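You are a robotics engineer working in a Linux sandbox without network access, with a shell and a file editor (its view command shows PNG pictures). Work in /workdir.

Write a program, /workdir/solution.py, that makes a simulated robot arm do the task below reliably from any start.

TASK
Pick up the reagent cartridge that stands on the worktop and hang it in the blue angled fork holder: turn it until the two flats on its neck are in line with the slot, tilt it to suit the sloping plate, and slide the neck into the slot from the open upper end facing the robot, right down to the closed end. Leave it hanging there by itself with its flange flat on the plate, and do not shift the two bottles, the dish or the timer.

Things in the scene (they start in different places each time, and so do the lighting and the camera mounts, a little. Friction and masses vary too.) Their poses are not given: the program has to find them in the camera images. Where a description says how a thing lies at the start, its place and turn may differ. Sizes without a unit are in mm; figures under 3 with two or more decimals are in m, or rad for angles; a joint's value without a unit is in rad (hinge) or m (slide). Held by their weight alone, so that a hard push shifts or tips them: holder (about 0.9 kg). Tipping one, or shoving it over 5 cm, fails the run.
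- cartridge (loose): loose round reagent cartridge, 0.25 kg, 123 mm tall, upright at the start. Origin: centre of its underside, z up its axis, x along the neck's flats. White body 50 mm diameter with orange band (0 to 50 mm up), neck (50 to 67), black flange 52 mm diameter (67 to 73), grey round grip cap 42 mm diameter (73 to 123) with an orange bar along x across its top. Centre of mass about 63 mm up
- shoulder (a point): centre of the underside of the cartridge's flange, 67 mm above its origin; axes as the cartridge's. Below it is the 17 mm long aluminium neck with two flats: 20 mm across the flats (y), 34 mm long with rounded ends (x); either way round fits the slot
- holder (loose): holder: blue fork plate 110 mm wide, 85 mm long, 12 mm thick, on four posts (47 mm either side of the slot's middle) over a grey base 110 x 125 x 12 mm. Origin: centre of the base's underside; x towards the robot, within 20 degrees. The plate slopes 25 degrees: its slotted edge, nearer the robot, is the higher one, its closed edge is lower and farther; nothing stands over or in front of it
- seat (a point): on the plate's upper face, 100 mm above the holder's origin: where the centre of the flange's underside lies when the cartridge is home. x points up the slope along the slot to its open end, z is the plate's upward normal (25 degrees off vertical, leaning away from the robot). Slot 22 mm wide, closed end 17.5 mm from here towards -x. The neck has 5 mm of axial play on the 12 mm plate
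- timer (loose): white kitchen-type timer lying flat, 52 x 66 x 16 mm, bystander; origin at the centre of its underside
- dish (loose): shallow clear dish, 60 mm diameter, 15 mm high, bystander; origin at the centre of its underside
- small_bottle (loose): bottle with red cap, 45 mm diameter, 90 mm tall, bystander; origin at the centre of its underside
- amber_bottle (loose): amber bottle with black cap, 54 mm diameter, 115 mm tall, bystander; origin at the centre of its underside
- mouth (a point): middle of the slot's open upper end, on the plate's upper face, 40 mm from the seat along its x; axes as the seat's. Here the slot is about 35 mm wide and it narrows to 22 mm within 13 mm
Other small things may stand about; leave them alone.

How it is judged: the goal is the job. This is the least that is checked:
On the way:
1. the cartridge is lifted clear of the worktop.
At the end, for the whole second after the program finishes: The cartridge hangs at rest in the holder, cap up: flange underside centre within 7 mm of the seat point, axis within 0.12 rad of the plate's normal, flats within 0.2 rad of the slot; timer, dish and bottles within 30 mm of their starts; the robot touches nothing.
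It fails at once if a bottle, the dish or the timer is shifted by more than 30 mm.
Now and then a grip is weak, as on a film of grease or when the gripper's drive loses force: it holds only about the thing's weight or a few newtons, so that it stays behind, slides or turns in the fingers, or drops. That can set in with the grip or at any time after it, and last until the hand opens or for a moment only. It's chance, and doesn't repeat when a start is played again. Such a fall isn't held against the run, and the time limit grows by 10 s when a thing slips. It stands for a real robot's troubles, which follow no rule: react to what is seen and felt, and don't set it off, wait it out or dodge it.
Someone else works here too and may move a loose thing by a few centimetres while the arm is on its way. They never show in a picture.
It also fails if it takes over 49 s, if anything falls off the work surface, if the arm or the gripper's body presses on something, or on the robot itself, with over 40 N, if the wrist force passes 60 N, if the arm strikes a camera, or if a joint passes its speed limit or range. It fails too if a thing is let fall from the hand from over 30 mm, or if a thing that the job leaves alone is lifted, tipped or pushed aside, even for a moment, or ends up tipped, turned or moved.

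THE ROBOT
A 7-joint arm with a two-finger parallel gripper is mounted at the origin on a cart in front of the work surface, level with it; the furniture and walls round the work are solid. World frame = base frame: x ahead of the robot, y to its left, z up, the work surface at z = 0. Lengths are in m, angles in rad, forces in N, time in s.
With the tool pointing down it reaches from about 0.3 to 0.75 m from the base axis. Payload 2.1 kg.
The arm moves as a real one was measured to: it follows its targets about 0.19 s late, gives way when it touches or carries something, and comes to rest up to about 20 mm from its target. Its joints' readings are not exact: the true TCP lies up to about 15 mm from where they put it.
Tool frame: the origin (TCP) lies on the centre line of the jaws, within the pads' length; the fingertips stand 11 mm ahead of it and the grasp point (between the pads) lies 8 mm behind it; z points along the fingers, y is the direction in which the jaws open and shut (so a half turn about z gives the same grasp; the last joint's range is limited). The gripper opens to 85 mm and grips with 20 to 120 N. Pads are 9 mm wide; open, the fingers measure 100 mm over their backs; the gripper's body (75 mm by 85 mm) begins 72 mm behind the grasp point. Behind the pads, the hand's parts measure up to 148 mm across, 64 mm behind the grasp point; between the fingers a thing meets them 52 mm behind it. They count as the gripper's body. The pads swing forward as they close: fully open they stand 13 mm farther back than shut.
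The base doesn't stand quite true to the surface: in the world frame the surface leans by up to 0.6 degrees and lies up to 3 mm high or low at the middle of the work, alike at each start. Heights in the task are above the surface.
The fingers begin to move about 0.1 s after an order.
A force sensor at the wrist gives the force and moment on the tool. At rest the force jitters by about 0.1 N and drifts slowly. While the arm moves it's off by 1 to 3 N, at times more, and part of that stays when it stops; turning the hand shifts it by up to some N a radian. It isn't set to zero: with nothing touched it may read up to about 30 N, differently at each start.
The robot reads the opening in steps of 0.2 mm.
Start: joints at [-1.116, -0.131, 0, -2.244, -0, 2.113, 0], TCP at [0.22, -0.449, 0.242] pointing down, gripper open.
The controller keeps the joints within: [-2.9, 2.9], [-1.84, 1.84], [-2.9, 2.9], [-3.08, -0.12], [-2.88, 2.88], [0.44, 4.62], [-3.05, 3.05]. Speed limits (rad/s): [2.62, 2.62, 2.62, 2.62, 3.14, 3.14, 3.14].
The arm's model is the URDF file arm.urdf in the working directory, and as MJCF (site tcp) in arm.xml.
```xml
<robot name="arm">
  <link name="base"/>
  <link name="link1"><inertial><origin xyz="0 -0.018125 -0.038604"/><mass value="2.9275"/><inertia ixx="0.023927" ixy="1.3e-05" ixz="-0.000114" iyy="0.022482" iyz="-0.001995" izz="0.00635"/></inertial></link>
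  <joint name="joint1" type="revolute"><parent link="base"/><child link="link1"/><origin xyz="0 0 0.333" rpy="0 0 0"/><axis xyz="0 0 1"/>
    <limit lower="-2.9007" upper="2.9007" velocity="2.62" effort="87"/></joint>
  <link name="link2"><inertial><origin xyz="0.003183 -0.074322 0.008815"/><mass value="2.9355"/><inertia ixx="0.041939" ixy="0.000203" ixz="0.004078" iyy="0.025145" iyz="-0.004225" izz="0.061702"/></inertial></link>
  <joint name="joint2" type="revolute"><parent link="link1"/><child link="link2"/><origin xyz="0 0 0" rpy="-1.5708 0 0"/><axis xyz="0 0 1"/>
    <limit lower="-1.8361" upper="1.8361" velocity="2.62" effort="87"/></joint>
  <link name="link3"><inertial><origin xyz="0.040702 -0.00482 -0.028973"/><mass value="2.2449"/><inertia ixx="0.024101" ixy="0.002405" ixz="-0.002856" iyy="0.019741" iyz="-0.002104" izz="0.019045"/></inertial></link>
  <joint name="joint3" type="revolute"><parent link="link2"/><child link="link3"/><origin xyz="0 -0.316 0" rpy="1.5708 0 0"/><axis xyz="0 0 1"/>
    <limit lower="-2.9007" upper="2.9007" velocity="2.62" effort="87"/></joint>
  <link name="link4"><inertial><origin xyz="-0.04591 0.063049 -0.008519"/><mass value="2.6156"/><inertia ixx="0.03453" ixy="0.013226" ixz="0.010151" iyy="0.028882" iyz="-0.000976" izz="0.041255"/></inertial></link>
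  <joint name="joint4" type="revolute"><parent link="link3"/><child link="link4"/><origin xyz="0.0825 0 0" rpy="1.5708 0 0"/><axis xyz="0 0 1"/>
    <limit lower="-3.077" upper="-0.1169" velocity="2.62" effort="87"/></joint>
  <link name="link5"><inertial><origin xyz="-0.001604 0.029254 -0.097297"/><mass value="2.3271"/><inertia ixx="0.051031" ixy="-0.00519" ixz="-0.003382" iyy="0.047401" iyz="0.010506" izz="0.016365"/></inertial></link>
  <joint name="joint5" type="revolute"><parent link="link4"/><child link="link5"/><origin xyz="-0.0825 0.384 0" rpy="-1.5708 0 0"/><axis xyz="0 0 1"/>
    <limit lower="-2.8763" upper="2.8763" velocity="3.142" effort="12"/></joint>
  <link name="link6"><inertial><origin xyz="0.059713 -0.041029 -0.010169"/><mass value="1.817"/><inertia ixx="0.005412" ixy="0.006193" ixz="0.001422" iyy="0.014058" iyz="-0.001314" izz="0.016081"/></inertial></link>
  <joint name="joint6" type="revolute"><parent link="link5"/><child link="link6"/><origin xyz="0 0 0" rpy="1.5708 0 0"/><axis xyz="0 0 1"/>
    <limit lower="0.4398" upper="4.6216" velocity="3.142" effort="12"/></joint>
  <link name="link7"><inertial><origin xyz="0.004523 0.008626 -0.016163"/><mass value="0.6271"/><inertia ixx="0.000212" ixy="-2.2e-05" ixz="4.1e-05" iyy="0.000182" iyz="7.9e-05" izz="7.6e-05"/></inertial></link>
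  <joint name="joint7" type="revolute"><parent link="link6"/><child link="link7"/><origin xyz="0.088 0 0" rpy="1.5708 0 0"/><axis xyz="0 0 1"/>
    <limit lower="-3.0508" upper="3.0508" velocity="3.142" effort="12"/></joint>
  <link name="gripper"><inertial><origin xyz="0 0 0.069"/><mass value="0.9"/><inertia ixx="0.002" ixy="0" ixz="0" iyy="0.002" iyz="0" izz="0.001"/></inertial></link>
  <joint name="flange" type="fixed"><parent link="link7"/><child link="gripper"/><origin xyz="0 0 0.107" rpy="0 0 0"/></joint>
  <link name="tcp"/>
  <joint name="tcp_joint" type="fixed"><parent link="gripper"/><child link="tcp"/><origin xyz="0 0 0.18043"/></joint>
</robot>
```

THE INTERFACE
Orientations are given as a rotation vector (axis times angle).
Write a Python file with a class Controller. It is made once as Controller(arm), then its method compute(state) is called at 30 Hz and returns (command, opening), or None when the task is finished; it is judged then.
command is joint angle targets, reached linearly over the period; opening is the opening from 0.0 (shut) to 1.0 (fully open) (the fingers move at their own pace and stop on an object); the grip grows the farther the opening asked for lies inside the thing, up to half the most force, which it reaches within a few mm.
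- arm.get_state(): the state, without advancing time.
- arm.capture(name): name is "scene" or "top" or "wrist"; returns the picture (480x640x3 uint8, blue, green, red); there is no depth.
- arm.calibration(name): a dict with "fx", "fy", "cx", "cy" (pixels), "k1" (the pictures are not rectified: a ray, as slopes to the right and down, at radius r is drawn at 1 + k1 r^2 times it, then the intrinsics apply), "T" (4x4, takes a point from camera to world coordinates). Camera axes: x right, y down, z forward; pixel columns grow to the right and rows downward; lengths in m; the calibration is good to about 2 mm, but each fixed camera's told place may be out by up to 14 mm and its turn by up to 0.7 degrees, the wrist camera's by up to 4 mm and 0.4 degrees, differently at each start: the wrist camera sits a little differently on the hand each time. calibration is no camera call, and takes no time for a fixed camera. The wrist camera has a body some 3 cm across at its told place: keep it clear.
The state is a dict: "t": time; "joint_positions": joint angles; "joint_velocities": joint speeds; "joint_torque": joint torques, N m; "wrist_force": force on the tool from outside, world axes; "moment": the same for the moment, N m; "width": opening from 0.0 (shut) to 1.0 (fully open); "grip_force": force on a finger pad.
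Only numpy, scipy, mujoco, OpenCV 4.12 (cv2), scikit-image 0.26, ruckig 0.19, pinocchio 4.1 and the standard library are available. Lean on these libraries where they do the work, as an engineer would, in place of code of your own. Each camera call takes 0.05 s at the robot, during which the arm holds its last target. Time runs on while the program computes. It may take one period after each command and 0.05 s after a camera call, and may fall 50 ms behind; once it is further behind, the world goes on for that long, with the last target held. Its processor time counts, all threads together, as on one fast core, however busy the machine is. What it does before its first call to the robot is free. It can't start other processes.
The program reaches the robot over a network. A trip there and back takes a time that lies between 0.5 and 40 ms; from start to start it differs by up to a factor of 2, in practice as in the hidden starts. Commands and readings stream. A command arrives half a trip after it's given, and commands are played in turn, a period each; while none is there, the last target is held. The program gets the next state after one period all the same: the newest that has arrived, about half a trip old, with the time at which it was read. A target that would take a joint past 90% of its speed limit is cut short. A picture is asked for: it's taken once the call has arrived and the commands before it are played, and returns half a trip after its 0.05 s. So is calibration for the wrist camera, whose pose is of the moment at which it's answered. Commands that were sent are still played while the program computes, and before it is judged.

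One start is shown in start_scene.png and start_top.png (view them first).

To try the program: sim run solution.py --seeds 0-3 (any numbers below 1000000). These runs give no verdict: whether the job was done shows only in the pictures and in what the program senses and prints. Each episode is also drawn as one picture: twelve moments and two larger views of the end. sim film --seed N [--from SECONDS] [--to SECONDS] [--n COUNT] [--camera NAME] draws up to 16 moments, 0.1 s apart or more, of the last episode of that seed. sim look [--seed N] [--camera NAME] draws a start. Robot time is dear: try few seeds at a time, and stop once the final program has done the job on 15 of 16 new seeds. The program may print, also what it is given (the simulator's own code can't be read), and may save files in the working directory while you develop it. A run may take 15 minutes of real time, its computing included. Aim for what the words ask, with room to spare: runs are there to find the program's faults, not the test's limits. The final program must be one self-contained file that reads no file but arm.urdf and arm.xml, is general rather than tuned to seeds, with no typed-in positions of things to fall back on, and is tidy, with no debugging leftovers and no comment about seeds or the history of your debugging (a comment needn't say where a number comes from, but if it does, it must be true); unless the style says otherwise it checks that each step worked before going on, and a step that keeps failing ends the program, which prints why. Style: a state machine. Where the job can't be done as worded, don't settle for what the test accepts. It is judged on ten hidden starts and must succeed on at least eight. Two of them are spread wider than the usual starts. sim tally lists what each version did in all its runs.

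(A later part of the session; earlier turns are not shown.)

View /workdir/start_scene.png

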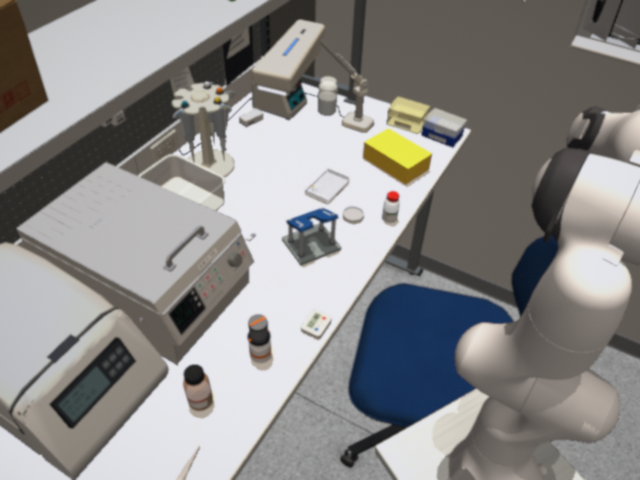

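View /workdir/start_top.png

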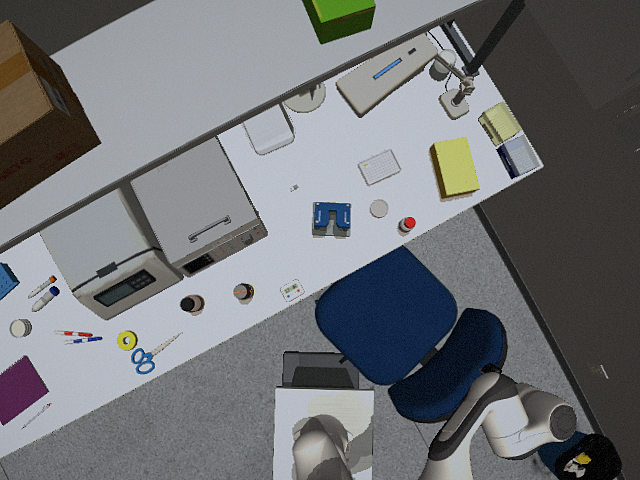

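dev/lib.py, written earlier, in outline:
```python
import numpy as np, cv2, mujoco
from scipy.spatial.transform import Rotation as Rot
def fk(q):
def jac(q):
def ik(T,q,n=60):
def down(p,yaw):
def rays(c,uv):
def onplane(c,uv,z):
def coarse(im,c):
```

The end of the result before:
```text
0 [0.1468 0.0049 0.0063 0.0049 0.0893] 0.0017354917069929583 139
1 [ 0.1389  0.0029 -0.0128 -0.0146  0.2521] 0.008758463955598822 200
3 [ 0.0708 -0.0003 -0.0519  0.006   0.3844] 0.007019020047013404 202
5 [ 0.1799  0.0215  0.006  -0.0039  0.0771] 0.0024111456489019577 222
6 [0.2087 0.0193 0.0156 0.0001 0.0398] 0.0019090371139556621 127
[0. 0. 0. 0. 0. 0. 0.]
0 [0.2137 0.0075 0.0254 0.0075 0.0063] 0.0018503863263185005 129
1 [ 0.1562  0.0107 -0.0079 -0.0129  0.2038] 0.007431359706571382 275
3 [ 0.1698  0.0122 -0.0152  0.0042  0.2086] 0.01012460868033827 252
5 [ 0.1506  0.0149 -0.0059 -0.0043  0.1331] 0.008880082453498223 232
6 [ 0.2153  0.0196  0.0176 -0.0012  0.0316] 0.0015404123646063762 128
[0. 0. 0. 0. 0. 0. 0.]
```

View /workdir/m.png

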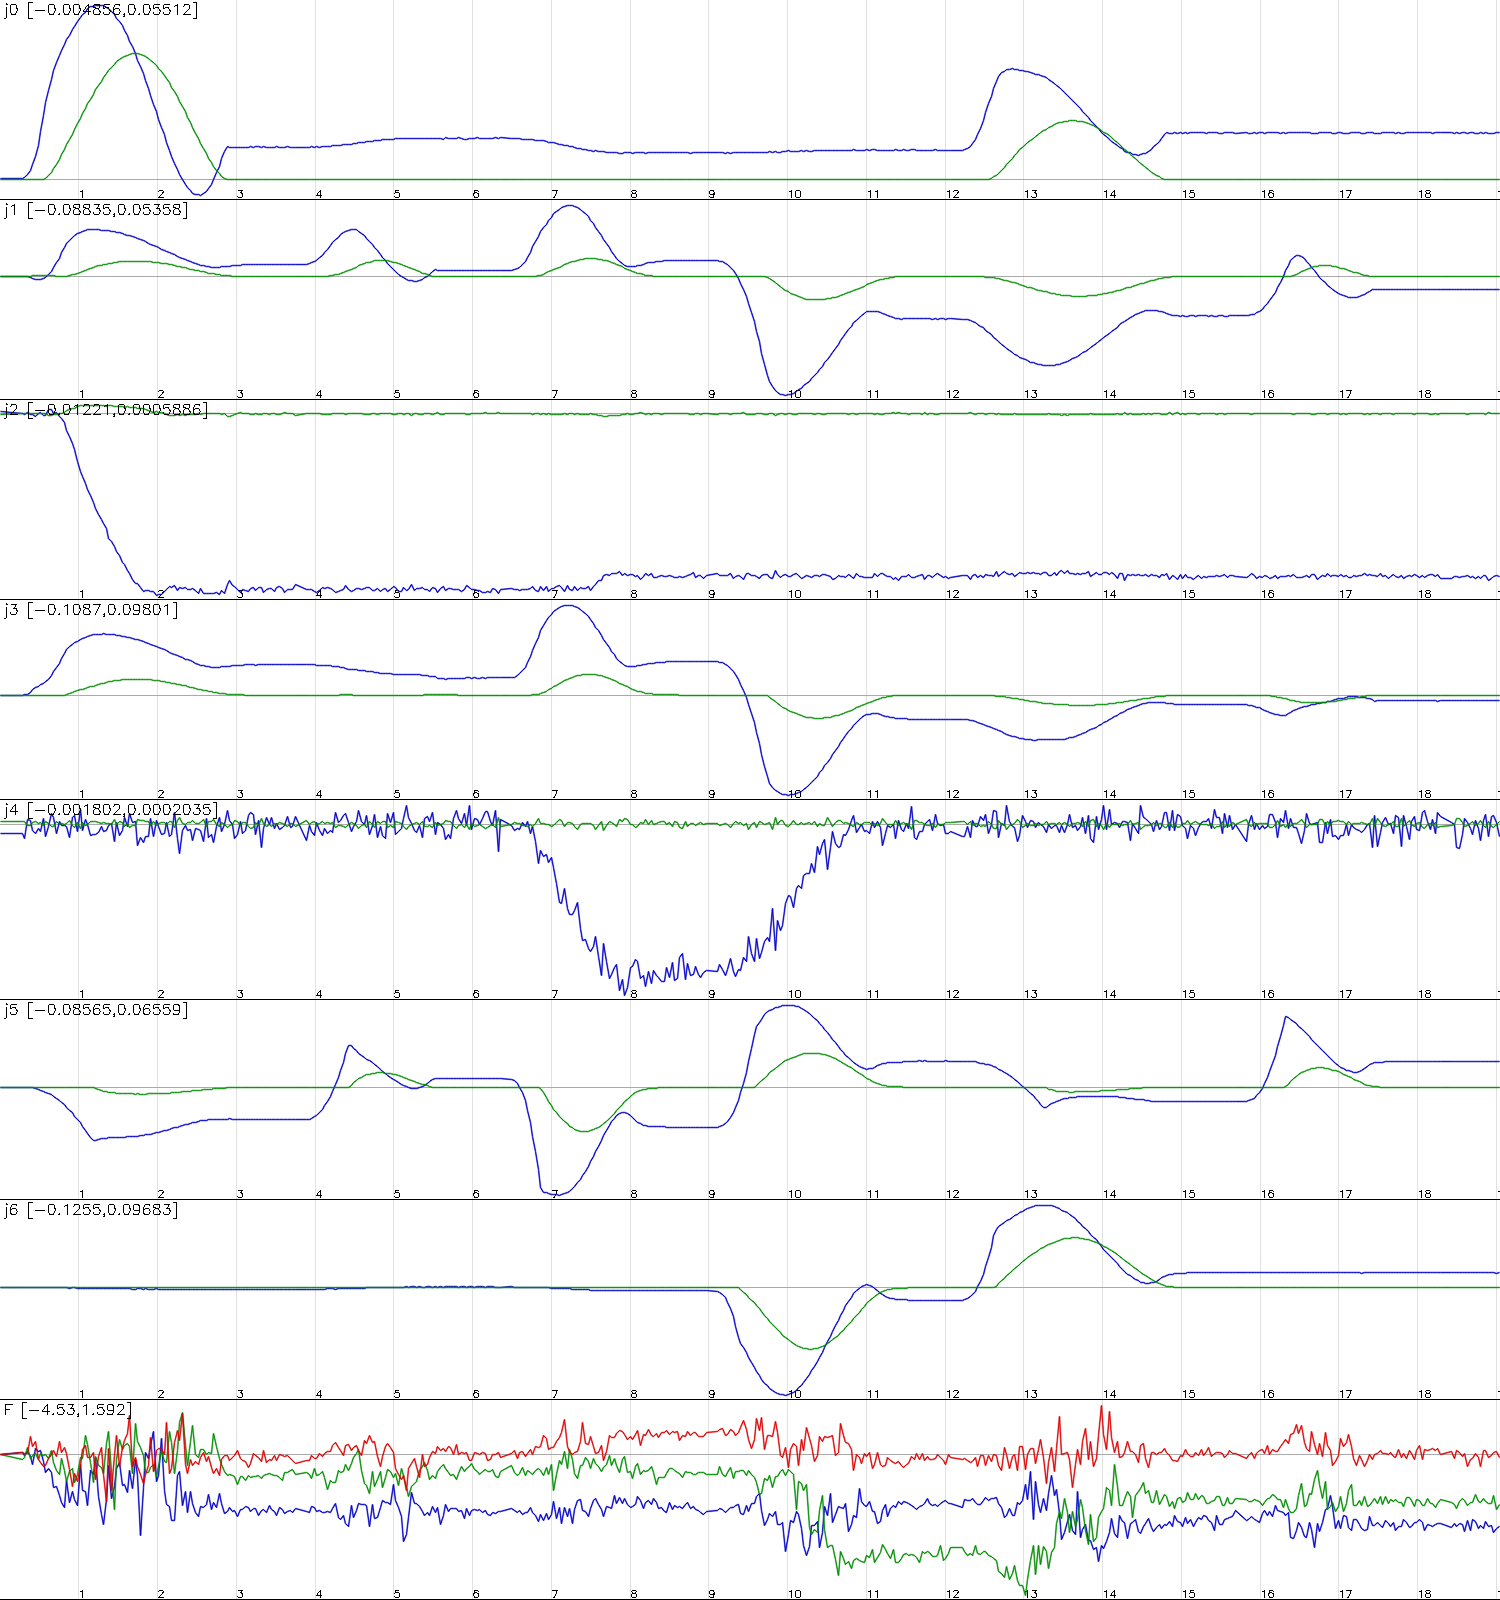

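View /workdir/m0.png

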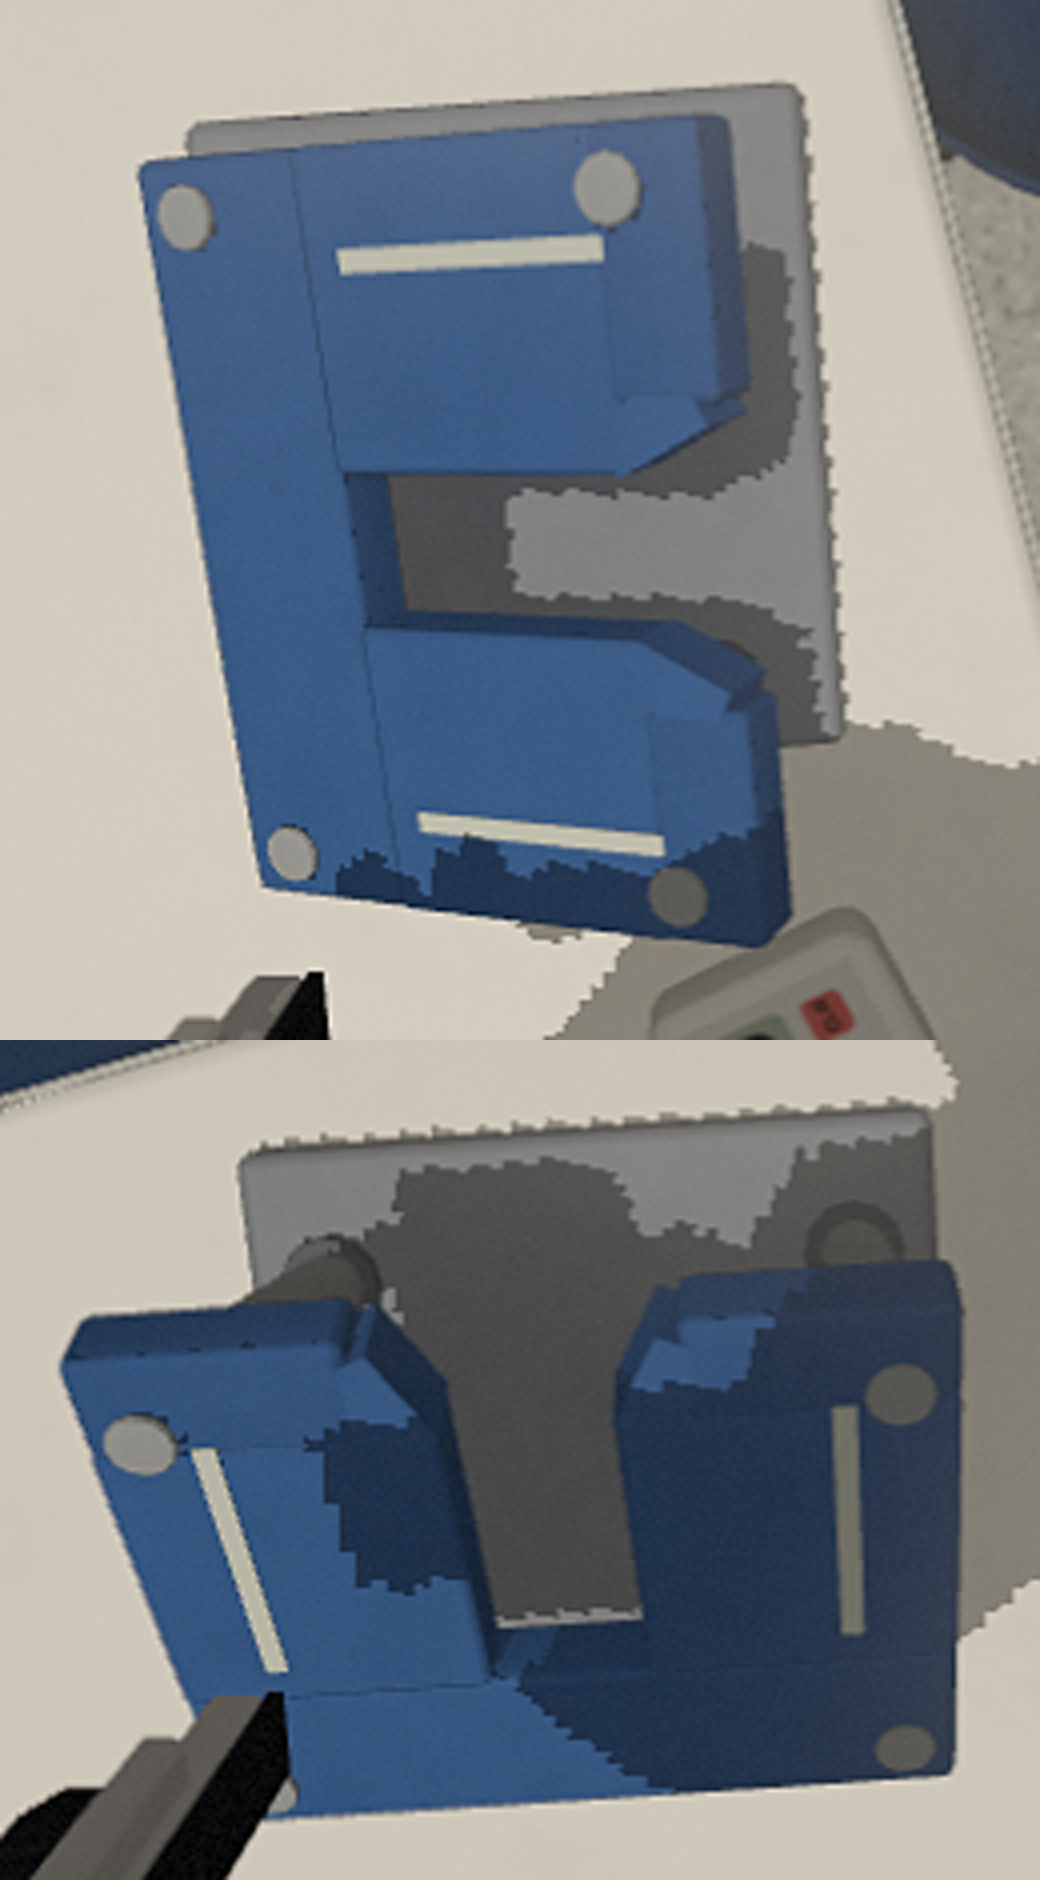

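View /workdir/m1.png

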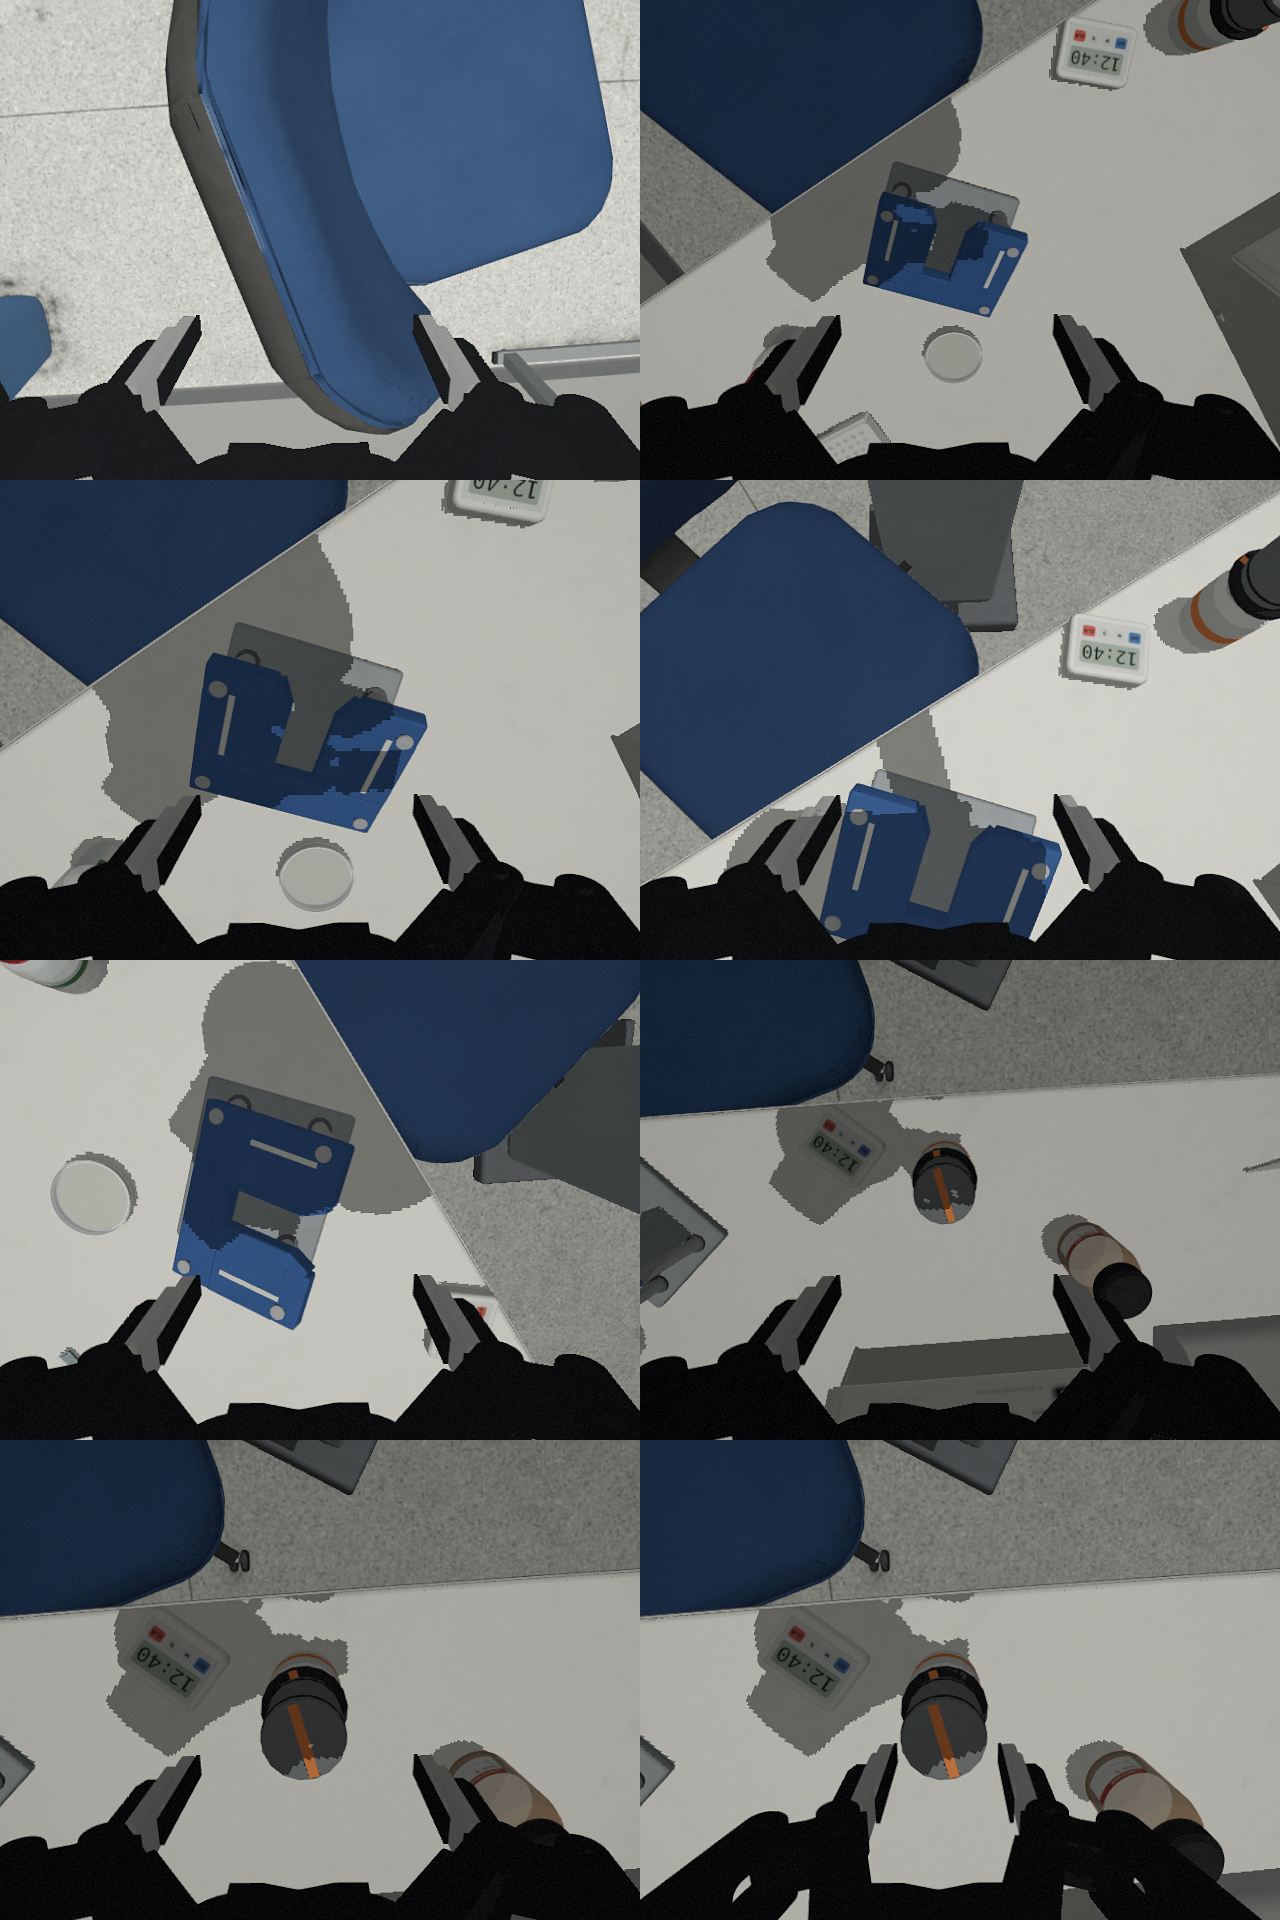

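```bash
cd /workdir; cat > dev/a3.py <<'E'
import sys;sys.path.insert(0,'dev')
from lib import *
import pickle,glob
from scipy.optimize import least_squares
np.set_printoptions(precision=3,suppress=True,linewidth=170)
S=[]
for f in sorted(glob.glob('data/p1*')):
    log,sh=pickle.load(open(f,'rb'))
    t=np.array([l[0]['t'] for l in log]);q=np.array([l[0]['joint_positions'] for l in log]);c=np.array([l[1] for l in log]);v=np.array([l[0]['joint_velocities'] for l in log])
    tau=np.array([l[0]['joint_torque'] for l in log]);a=np.gradient(v,t,axis=0)
    J=np.array([jac(x) for x in q]);G=[];I=[]
    for x,y,z in zip(q,v,a):
        D.qpos[:]=x;D.qvel[:]=0;mujoco.mj_forward(M,D);g=D.qfrc_bias.copy();G.append(g)
        D.qvel[:]=y;D.qacc[:]=z;mujoco.mj_inverse(M,D);I.append(D.qfrc_inverse-g)
    S.append((t,q,c,v,tau,J,np.array(G),np.array(I)))
def model(p,s):
    t,q,c,v,tau,J,G,I=s
    cd=np.c_[[np.interp(t-p[0],t,c[:,j]) for j in range(7)]].T
    J=J.copy()
    # jacobian point moved along tool z
    Z=np.array([fk(x)[:3,2] for x in q])*p[5]
    J[:,:3]+=np.cross(J[:,3:].transpose(0,2,1),Z[:,None]).transpose(0,2,1)
    Kx=np.r_[[p[1]]*3,[p[2]]*3];Dx=np.r_[[p[3]]*3,[p[4]]*3]
    e=cd-q
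    return p[6:13]*e-p[13:20]*v+np.einsum('nij,ni->nj',J,Kx*np.einsum('nij,nj->ni',J,e)-Dx*np.einsum('nij,nj->ni',J,v))
p0=np.r_[.05,400,15,37,2,-.18,40,30,50,25,35,25,10,4,6,5,5,3,2,1]
for s in S:
    t,q,c,v,tau,J,G,I=s
    u=model(p0,s)
    plot('m.png',t,[(f'j{j}',np.c_[tau[:,j]-G[:,j],u[:,j],I[:,j],u[:,j]-I[:,j]]) for j in range(7)])
def res(p):
    out=[(p[:20]-p0)/(abs(p0))*.5]
    for k,s in enumerate(S):
        t,q,c,v,tau,J,G,I=s
        r=model(p,s)-I-p[20+7*k:27+7*k]*np.sign(v)-p[34+7*k:41+7*k]
        out.append(r[abs(v)>.015])
    return np.concatenate(out+[p[20:]*.01])
r=least_squares(res,np.r_[p0,np.zeros(28)],x_scale='jac');print(r.x[:6],r.x[6:].reshape(-1,7),r.fun.std())
E
python dev/a3.py
```

View /workdir/m.png

```text
[  0.083 275.326   7.912  35.728   1.313  -0.202] [[27.4   17.792 50.848 15.164 35.    12.931 -0.525]
 [ 4.649  5.211  5.005  4.093  3.     1.935 -0.043]
 [ 0.375  0.723  0.194  0.627 -0.     0.263  0.103]
 [ 0.349  0.814  0.     0.58  -0.     0.271  0.104]
 [ 0.375 -1.376  0.194  1.058  0.     0.208  0.002]
 [ 0.349 -1.594  0.     1.123  0.     0.206  0.005]] 0.10149792706003596
```

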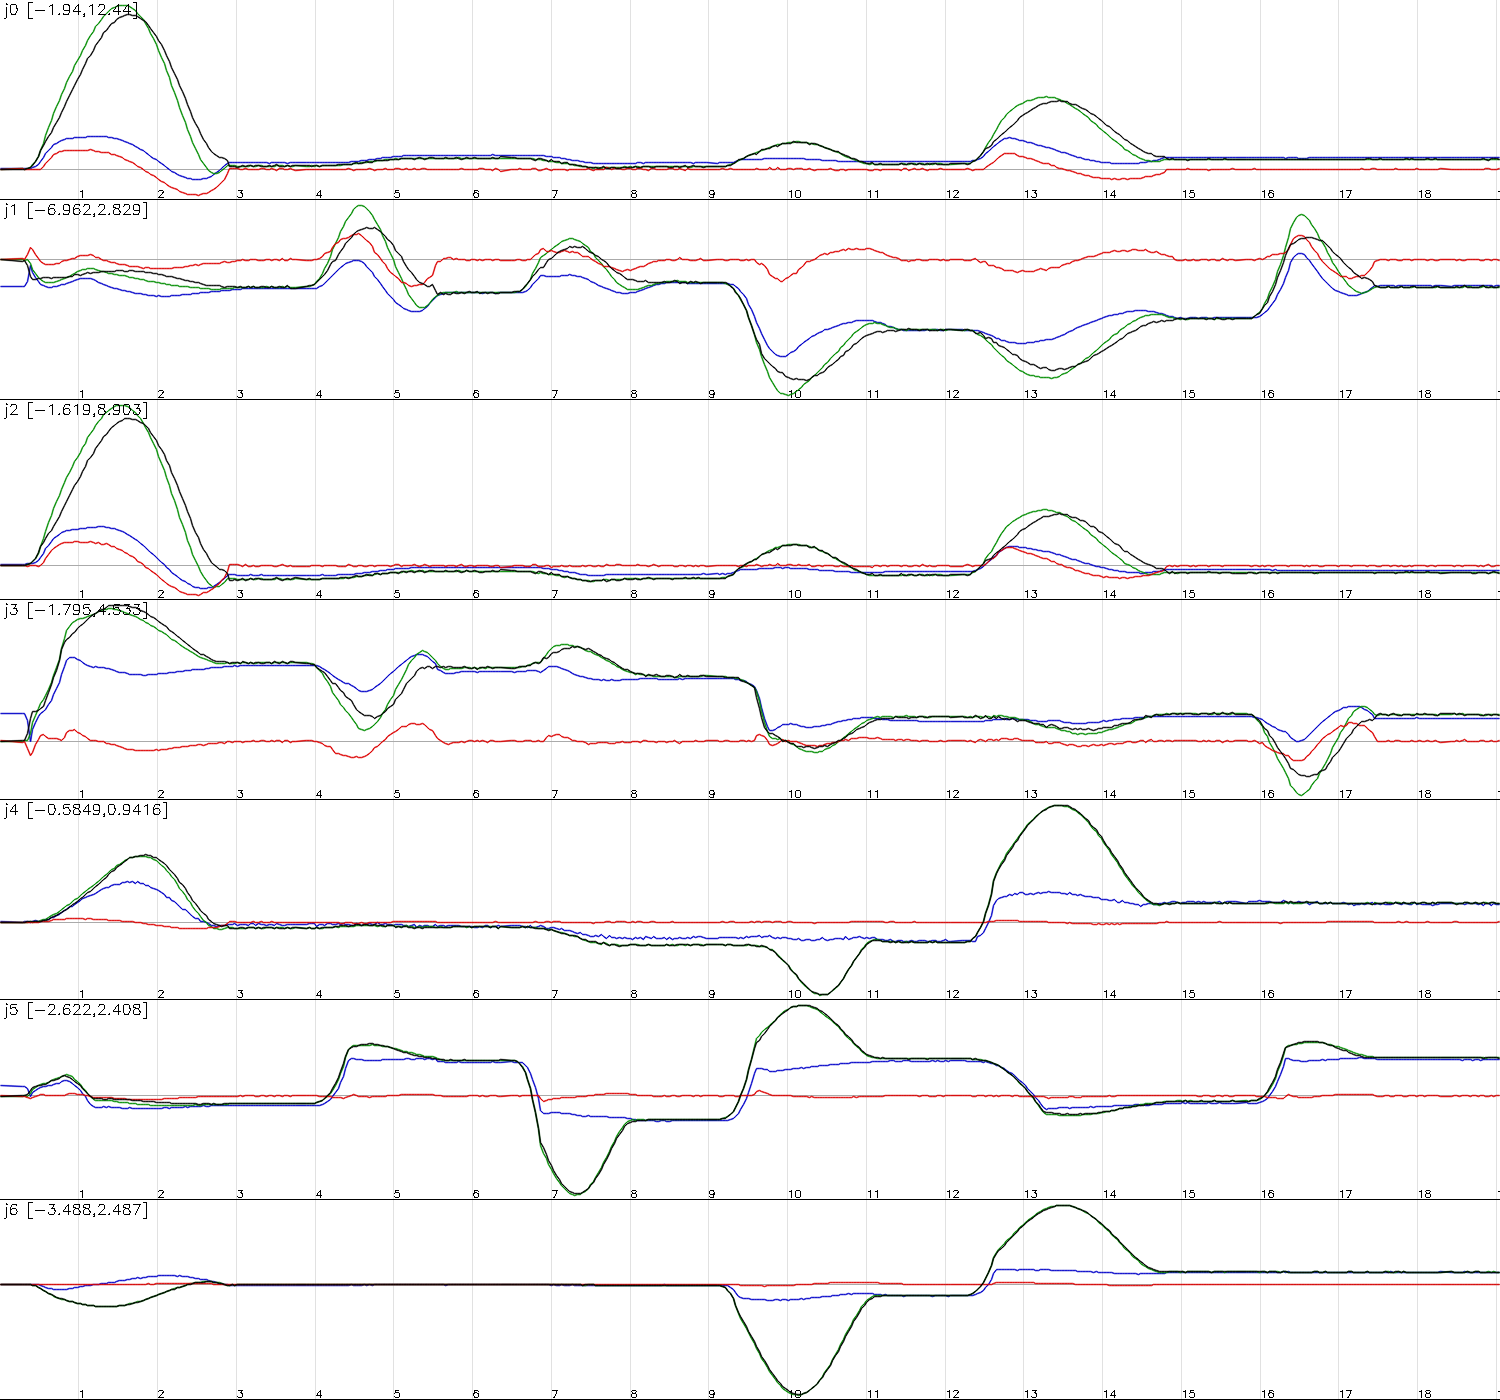

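```bash
cd /workdir; python - <<'E'
src=open('dev/a3.py').read().split("for s in S:\n    t,q,c,v,tau,J,G,I=s\n    u=")[0]
exec(src)
def res(p):
    out=[(p[:20]-p0)/(abs(p0))*.2]
    for k,s in enumerate(S):
        t,q,c,v,tau,J,G,I=s
        out.append((model(p,s)-(tau-G)+p[20:27])[15:].ravel())
    return np.concatenate(out)
r=least_squares(res,np.r_[p0,np.zeros(7)],x_scale='jac');print(r.x[:6],r.x[6:].reshape(-1,7),r.fun.std())
for s in S:
  t,q,c,v,tau,J,G,I=s
  for j in range(7):
    m=abs(v[:,j])>.015
    if m.sum()<20: continue
    A=np.c_[np.sign(v[:,j]),v[:,j],np.ones(len(t))][m];y=(tau-G-I)[m,j];x=np.linalg.lstsq(A,y,rcond=None)[0];print(j,x,(A@x-y).std())
u=model(r.x,s)
plot('m.png',t,[(f'j{j}',np.c_[tau[:,j]-G[:,j],u[:,j],v[:,j],tau[:,j]-G[:,j]-I[:,j]]) for j in range(7)])
E
```

View /workdir/m.png

```text
[  0.123 405.963  15.761  36.382   2.035  -0.187] [[38.813 26.753 43.904 25.763 37.211 24.555  9.369]
 [ 5.156  6.62   4.733  6.291  2.546  2.474  1.237]
 [ 0.18   0.005  0.108 -0.134  0.017 -0.063 -0.013]] 0.03704574730959813
0 [0.536 0.31  0.536] 0.10128906687412395
1 [ 1.007  0.66  -2.038] 0.09269990403785704
3 [ 0.91  -0.392  1.437] 0.1550168626547987
5 [0.578 0.203 0.265] 0.12280857144696797
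6 [ 0.357  0.056 -0.008] 0.026461029688913215
0 [0.522 0.359 0.522] 0.10643609417711017
1 [ 1.112  0.414 -2.407] 0.21649741056069505
3 [0.83  0.033 1.517] 0.13198238470516568
5 [0.581 0.186 0.261] 0.12568610535196076
6 [ 0.366  0.046 -0.005] 0.022533309706941396
```

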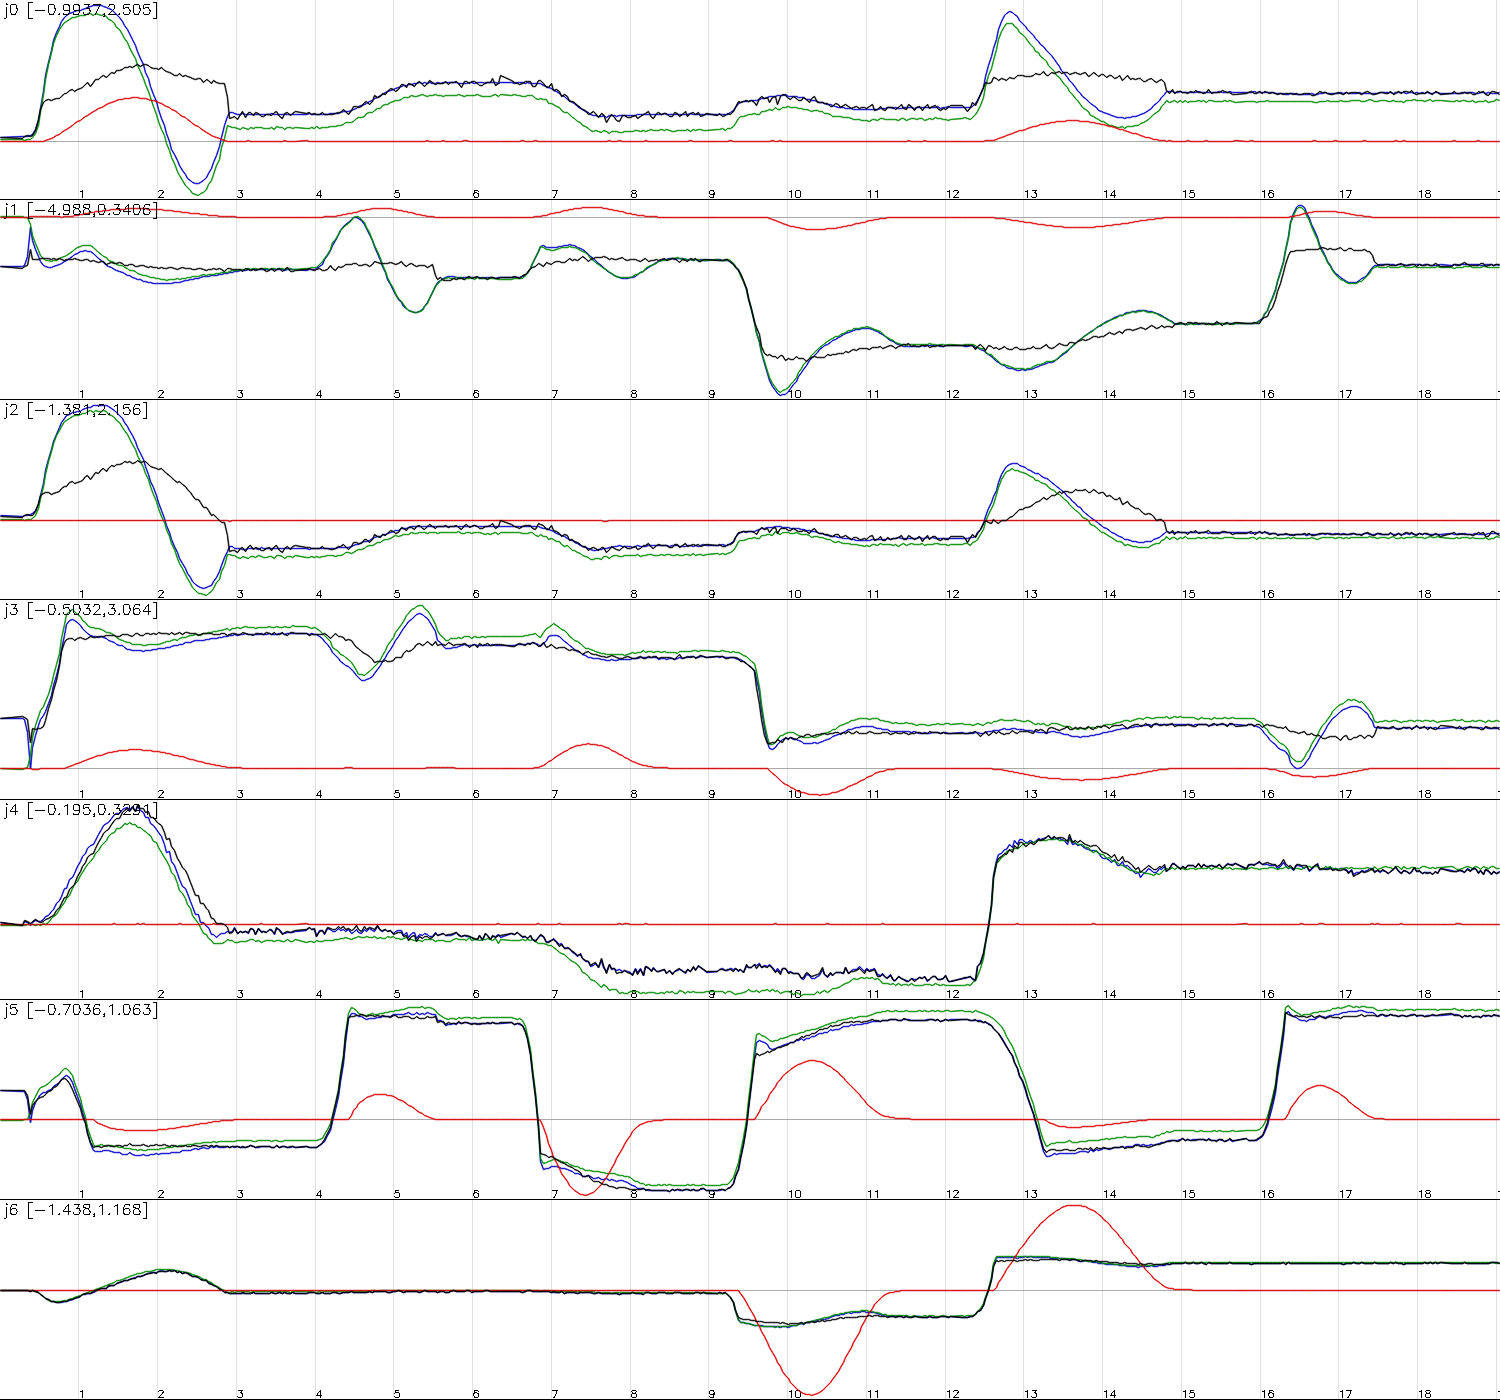

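```bash
cd /workdir; cat > dev/part_arm.py <<'E'
# ---------------------------------------------------------------- geometry

def pose(position=(0, 0, 0), rotvec=(0, 0, 0)):
    T = np.eye(4)
    T[:3, :3] = cv2.Rodrigues(np.array(rotvec, float))[0]
    T[:3, 3] = position
    return T


def inverse(T):
    out = np.eye(4)
    out[:3, :3] = T[:3, :3].T
    out[:3, 3] = -T[:3, :3].T @ T[:3, 3]
    return out


def apply(T, points):
    return np.asarray(points) @ T[:3, :3].T + T[:3, 3]


def rotvec(R):
    return Rotation.from_matrix(R[:3, :3]).as_rotvec()


def wrap(angle, period=2 * np.pi):
    return (angle + period / 2) % period - period / 2


def heading(vector):
    return np.arctan2(vector[1], vector[0])


def blend(A, B, share):
    """The pose part of the way from A to B, along a straight line."""
    T = pose(rotvec=share * rotvec(B[:3, :3] @ A[:3, :3].T)) @ A
    T[:3, 3] = A[:3, 3] + share * (B[:3, 3] - A[:3, 3])
    return T


def smooth(share):
    """Minimum-jerk progress from 0 to 1."""
    u = np.clip(share, 0.0, 1.0)
    return u ** 3 * (10 - 15 * u + 6 * u * u)


# ---------------------------------------------------------------- arm

class Kinematics:
    """The arm's model. Joint 3 is kept where it is, which leaves six joints to solve for."""

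    def __init__(self):
        self.model = mujoco.MjModel.from_xml_path("arm.xml")
        self.data = mujoco.MjData(self.model)
        self.lower, self.upper = (self.model.jnt_range + [0.04, -0.04]).T

    def forward(self, q):
        self.data.qpos[:] = q
        mujoco.mj_kinematics(self.model, self.data)
        T = np.eye(4)
        T[:3, :3] = self.data.site_xmat[0].reshape(3, 3)
        T[:3, 3] = self.data.site_xpos[0]
        return T

    def jacobians(self, q):
        """Jacobians of the TCP and of the arm's flange, and the mass matrix."""
        self.data.qpos[:] = q
        mujoco.mj_fwdPosition(self.model, self.data)
        tcp, flange, mass = np.zeros((6, 7)), np.zeros((6, 7)), np.zeros((7, 7))
        mujoco.mj_jacSite(self.model, self.data, tcp[:3], tcp[3:], 0)
        mujoco.mj_jacBody(self.model, self.data, flange[:3], flange[3:], self.model.nbody - 1)
        for row, unit in zip(mass, np.eye(7)):
            mujoco.mj_mulM(self.model, self.data, row, unit)
        return tcp, flange, mass

    def solve(self, target, q):
        """Joint angles near q that put the TCP at target, or None."""
        q = q.copy()
        for _ in range(60):
            T = self.forward(q)
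            error = np.r_[target[:3, 3] - T[:3, 3], rotvec(target[:3, :3] @ T[:3, :3].T)]
            if np.abs(error).max() < 1e-6:
                return q
            J = self.jacobians(q)[0]
            J[:, 2] = 0
            step = J.T @ np.linalg.solve(J @ J.T + 1e-5 * np.eye(6), error)
            q = np.clip(q + step / max(1.0, np.abs(step).max() / 0.3), self.lower, self.upper)
        return None


class Servo:
    """Turns a joint reference into targets that the soft, sticky arm follows closely.

    The arm acts as a joint spring plus a Cartesian spring at its flange. The target is set off
    from the reference so that these springs supply the damping, inertia, friction and load torques.
    """

    JOINT_STIFFNESS = np.diag([40.0, 30, 50, 25, 35, 25, 10])
    JOINT_DAMPING = np.diag([4.0, 6, 5, 5, 3, 2, 1])
    FLANGE_STIFFNESS = np.diag([400.0] * 3 + [15.0] * 3)
    FLANGE_DAMPING = np.diag([37.0] * 3 + [2.0] * 3)
    FRICTION = np.array([0.95, 1.0, 0.8, 0.85, 0.5, 0.55, 0.35])
    UNCOMPENSATED_WEIGHT = 3.6
    DELAY_TICKS = 3
    P = dict(ff=0.9, fb=0.6, e0=0.0015, ki=2.5, v0=0.004, tau=0.1, kp=0.0, kr=0.0)

    def __init__(self, kinematics, q):
        self.kinematics = kinematics
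        self.history = deque([q.copy()] * (self.DELAY_TICKS + 2), self.DELAY_TICKS + 2)
        self.integral = np.zeros(7)
        self.push = np.zeros(7)
        self.load = 0.0

    @property
    def reference(self):
        return self.history[-1]

    def command(self, reference, q, correct=True):
        P=self.P
        self.history.append(reference.copy())
        before, now, after = self.history[-3], self.history[-2], self.history[-1]
        velocity = (after - before) / (2 * DT)
        acceleration = (after - 2 * now + before) / DT ** 2
        tcp, flange, mass = self.kinematics.jacobians(now)
        stiffness = self.JOINT_STIFFNESS + flange.T @ self.FLANGE_STIFFNESS @ flange
        damping = self.JOINT_DAMPING + flange.T @ self.FLANGE_DAMPING @ flange

        error = self.history[0] - q if correct else np.zeros(7)
        moving = np.tanh(velocity / P['v0'])
        self.push += (np.tanh(error / P['e0']) - self.push) * DT / P['tau']
        friction = P['ff'] * moving + P['fb'] * (1 - np.abs(moving)) * self.push
        calm = 1 / (1 + (np.abs(velocity).max() / 0.3) ** 2)
        self.integral += DT * calm * (P['ki'] * stiffness @ np.clip(error, -0.01, 0.01)+P['kr']*self.FRICTION*self.push)
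        self.integral = np.clip(self.integral, -2 * self.FRICTION, 2 * self.FRICTION)
        torque = (damping @ velocity + mass @ acceleration + self.FRICTION * friction + self.integral
                  + flange[2] * self.UNCOMPENSATED_WEIGHT + tcp[2] * self.load)
        target = now + np.linalg.solve(stiffness, torque)+P['kp']*np.clip(error,-.01,.01)
        return np.clip(target, self.kinematics.lower, self.kinematics.upper)
E
cat > dev/osim.py <<'E'
import sys;sys.path.insert(0,'dev')
from lib import *
from collections import deque
from scipy.spatial.transform import Rotation
DT=1/30
exec(open('dev/part_arm.py').read())
kin=Kinematics()
def episode(seed,P,draw=False):
    rng=np.random.default_rng(seed);m=mujoco.MjModel.from_xml_path('arm.xml');d=mujoco.MjData(m);m.opt.timestep=1/510;m.opt.gravity[:]=0
    m.dof_frictionloss[:]=Servo.FRICTION*rng.uniform(.8,1.35,7);m.opt.noslip_iterations=3;m.dof_solimp[:,:2]=.99;m.dof_solref[:,0]=.005
    w=3.6+rng.uniform(-.7,.7);delay=rng.uniform(.06,.09)
    T=down([.45,.25,.25],.5);q=ik(T,np.array([.5,0,0,-2,0,2,0.]));d.qpos[:]=q
    s=Servo(kin,q);s.P=P
    tilt=lambda T:np.block([[Rot.from_euler('y',.436).as_matrix()@T[:3,:3],T[:3,3:]],[T[3:]]])
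    j=lambda T,a:pose(rng.normal(0,a,3))@T@pose(rotvec=rng.normal(0,a*3,3))
    A=down([.45,.25,.16],.5);B=j(A,.004);C=pose([0,0,-.07])@B;E=tilt(down([.52,0.05,.25],2.1));F=j(pose([0,0,-.09])@E,.01);G=j(F,.002);H=pose([.03,0,-.014])@G;H2=j(H,.001);I=pose([.045,0,-.021])@H2
    refs=[];ends=[]
    for U,dur in ((A,1.),(B,.5),(C,1.2),(A,1),(E,2.2),(F,1.2),(G,.5),(H,1.),(H2,.4),(I,1.5)):
        for i in range(int(dur*30)+24):
            q=kin.solve(blend(T,U,smooth((i+1)/(dur*30))),q);refs.append(q)
        T=U;ends.append(len(refs)-1)
    ts=[0];cs=[refs[0]];J=np.zeros((6,7));err=[]
    for k,r in enumerate(refs):
        c=s.command(r,d.qpos+rng.normal(0,2e-5,7));ts.append((k+1)*DT);cs.append(c)
        a,b=fk(s.history[0]),fk(d.qpos);err.append(np.r_[a[:3,3]-b[:3,3],rotvec(a[:3,:3]@b[:3,:3].T)])
        for i in range(17):
            u=max(0,(d.time-delay)/DT);i0=int(u);qc=cs[i0]+(cs[i0+1]-cs[i0])*(u-i0)
            mujoco.mj_step1(m,d);mujoco.mj_jacBody(m,d,J[:3],J[3:],8)
            e=qc-d.qpos
            d.qfrc_applied[:]=d.qfrc_bias+Servo.JOINT_STIFFNESS@e-Servo.JOINT_DAMPING@d.qvel+J.T@(Servo.FLANGE_STIFFNESS@J@e-Servo.FLANGE_DAMPING@J@d.qvel)-J[2]*w
            mujoco.mj_step2(m,d)
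    err=np.array(err)*1e3
    if draw: plot('m.png',np.arange(len(err))*DT,[('p',err[:,:3]),('r',err[:,3:])],H=400)
    n=np.linalg.norm(err[:,:3],axis=1);ends=np.array(ends)
    return n[ends-10].mean(),n[ends].mean(),np.sqrt((n[ends[6]:]**2).mean()),n[ends[6]:].max(),n.max(),np.linalg.norm(err[ends,3:],axis=1).mean()
def score(P): return np.mean([episode(s,P) for s in range(3)],0)
if __name__=='__main__':
    from multiprocessing import Pool
    np.set_printoptions(precision=2,suppress=True)
    base=dict(Servo.P)
    with Pool(4) as p:
      for it in range(4):
        c=[base]+[{**base,k:(base[k]*f if k not in('kp','kr') else max(0,base[k]+(f-1)*1.))} for k in base for f in ((.6,1.6) if k not in ('ff','fb') else (.8,1.15))]
        r=np.array(p.map(score,c));tot=r[:,:3].sum(1)+.3*r[:,3]
        print(base,r[0])
        for i,k in enumerate(list(base)):
            b=1+2*i+np.argmin(tot[1+2*i:3+2*i])
            if tot[b]<tot[0]*.98: base={**base,k:c[b][k]}
    print(base,episode(5,base,True))
E
OMP_NUM_THREADS=1 python dev/osim.py
```

View /workdir/m.png

```text
{'ff': 0.9, 'fb': 0.6, 'e0': 0.0015, 'ki': 2.5, 'v0': 0.004, 'tau': 0.1, 'kp': 0.0, 'kr': 0.0} [1.09 0.93 1.83 3.67 4.34 2.68]
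{'ff': 1.035, 'fb': 0.69, 'e0': 0.0009, 'ki': 4.0, 'v0': 0.004, 'tau': 0.1, 'kp': 0.6000000000000001, 'kr': 0.0} [0.52 0.44 0.99 2.48 3.42 1.41]
{'ff': 1.035, 'fb': 0.7934999999999999, 'e0': 0.00054, 'ki': 4.0, 'v0': 0.0024, 'tau': 0.1, 'kp': 1.2000000000000002, 'kr': 0.0} [0.5  0.39 0.77 1.86 2.43 1.02]
{'ff': 0.828, 'fb': 0.7934999999999999, 'e0': 0.00054, 'ki': 4.0, 'v0': 0.0024, 'tau': 0.1, 'kp': 1.2000000000000002, 'kr': 0.0} [0.58 0.36 0.67 1.66 3.17 1.01]
{'ff': 0.828, 'fb': 0.7934999999999999, 'e0': 0.00054, 'ki': 4.0, 'v0': 0.0014399999999999999, 'tau': 0.1, 'kp': 1.2000000000000002, 'kr': 0.0} (np.float64(0.48524355808196606), np.float64(0.48186934665750725), np.float64(0.8305155370860623), np.float64(1.6001216077056293), np.float64(2.623161794757995), np.float64(0.7705152649880448))
```

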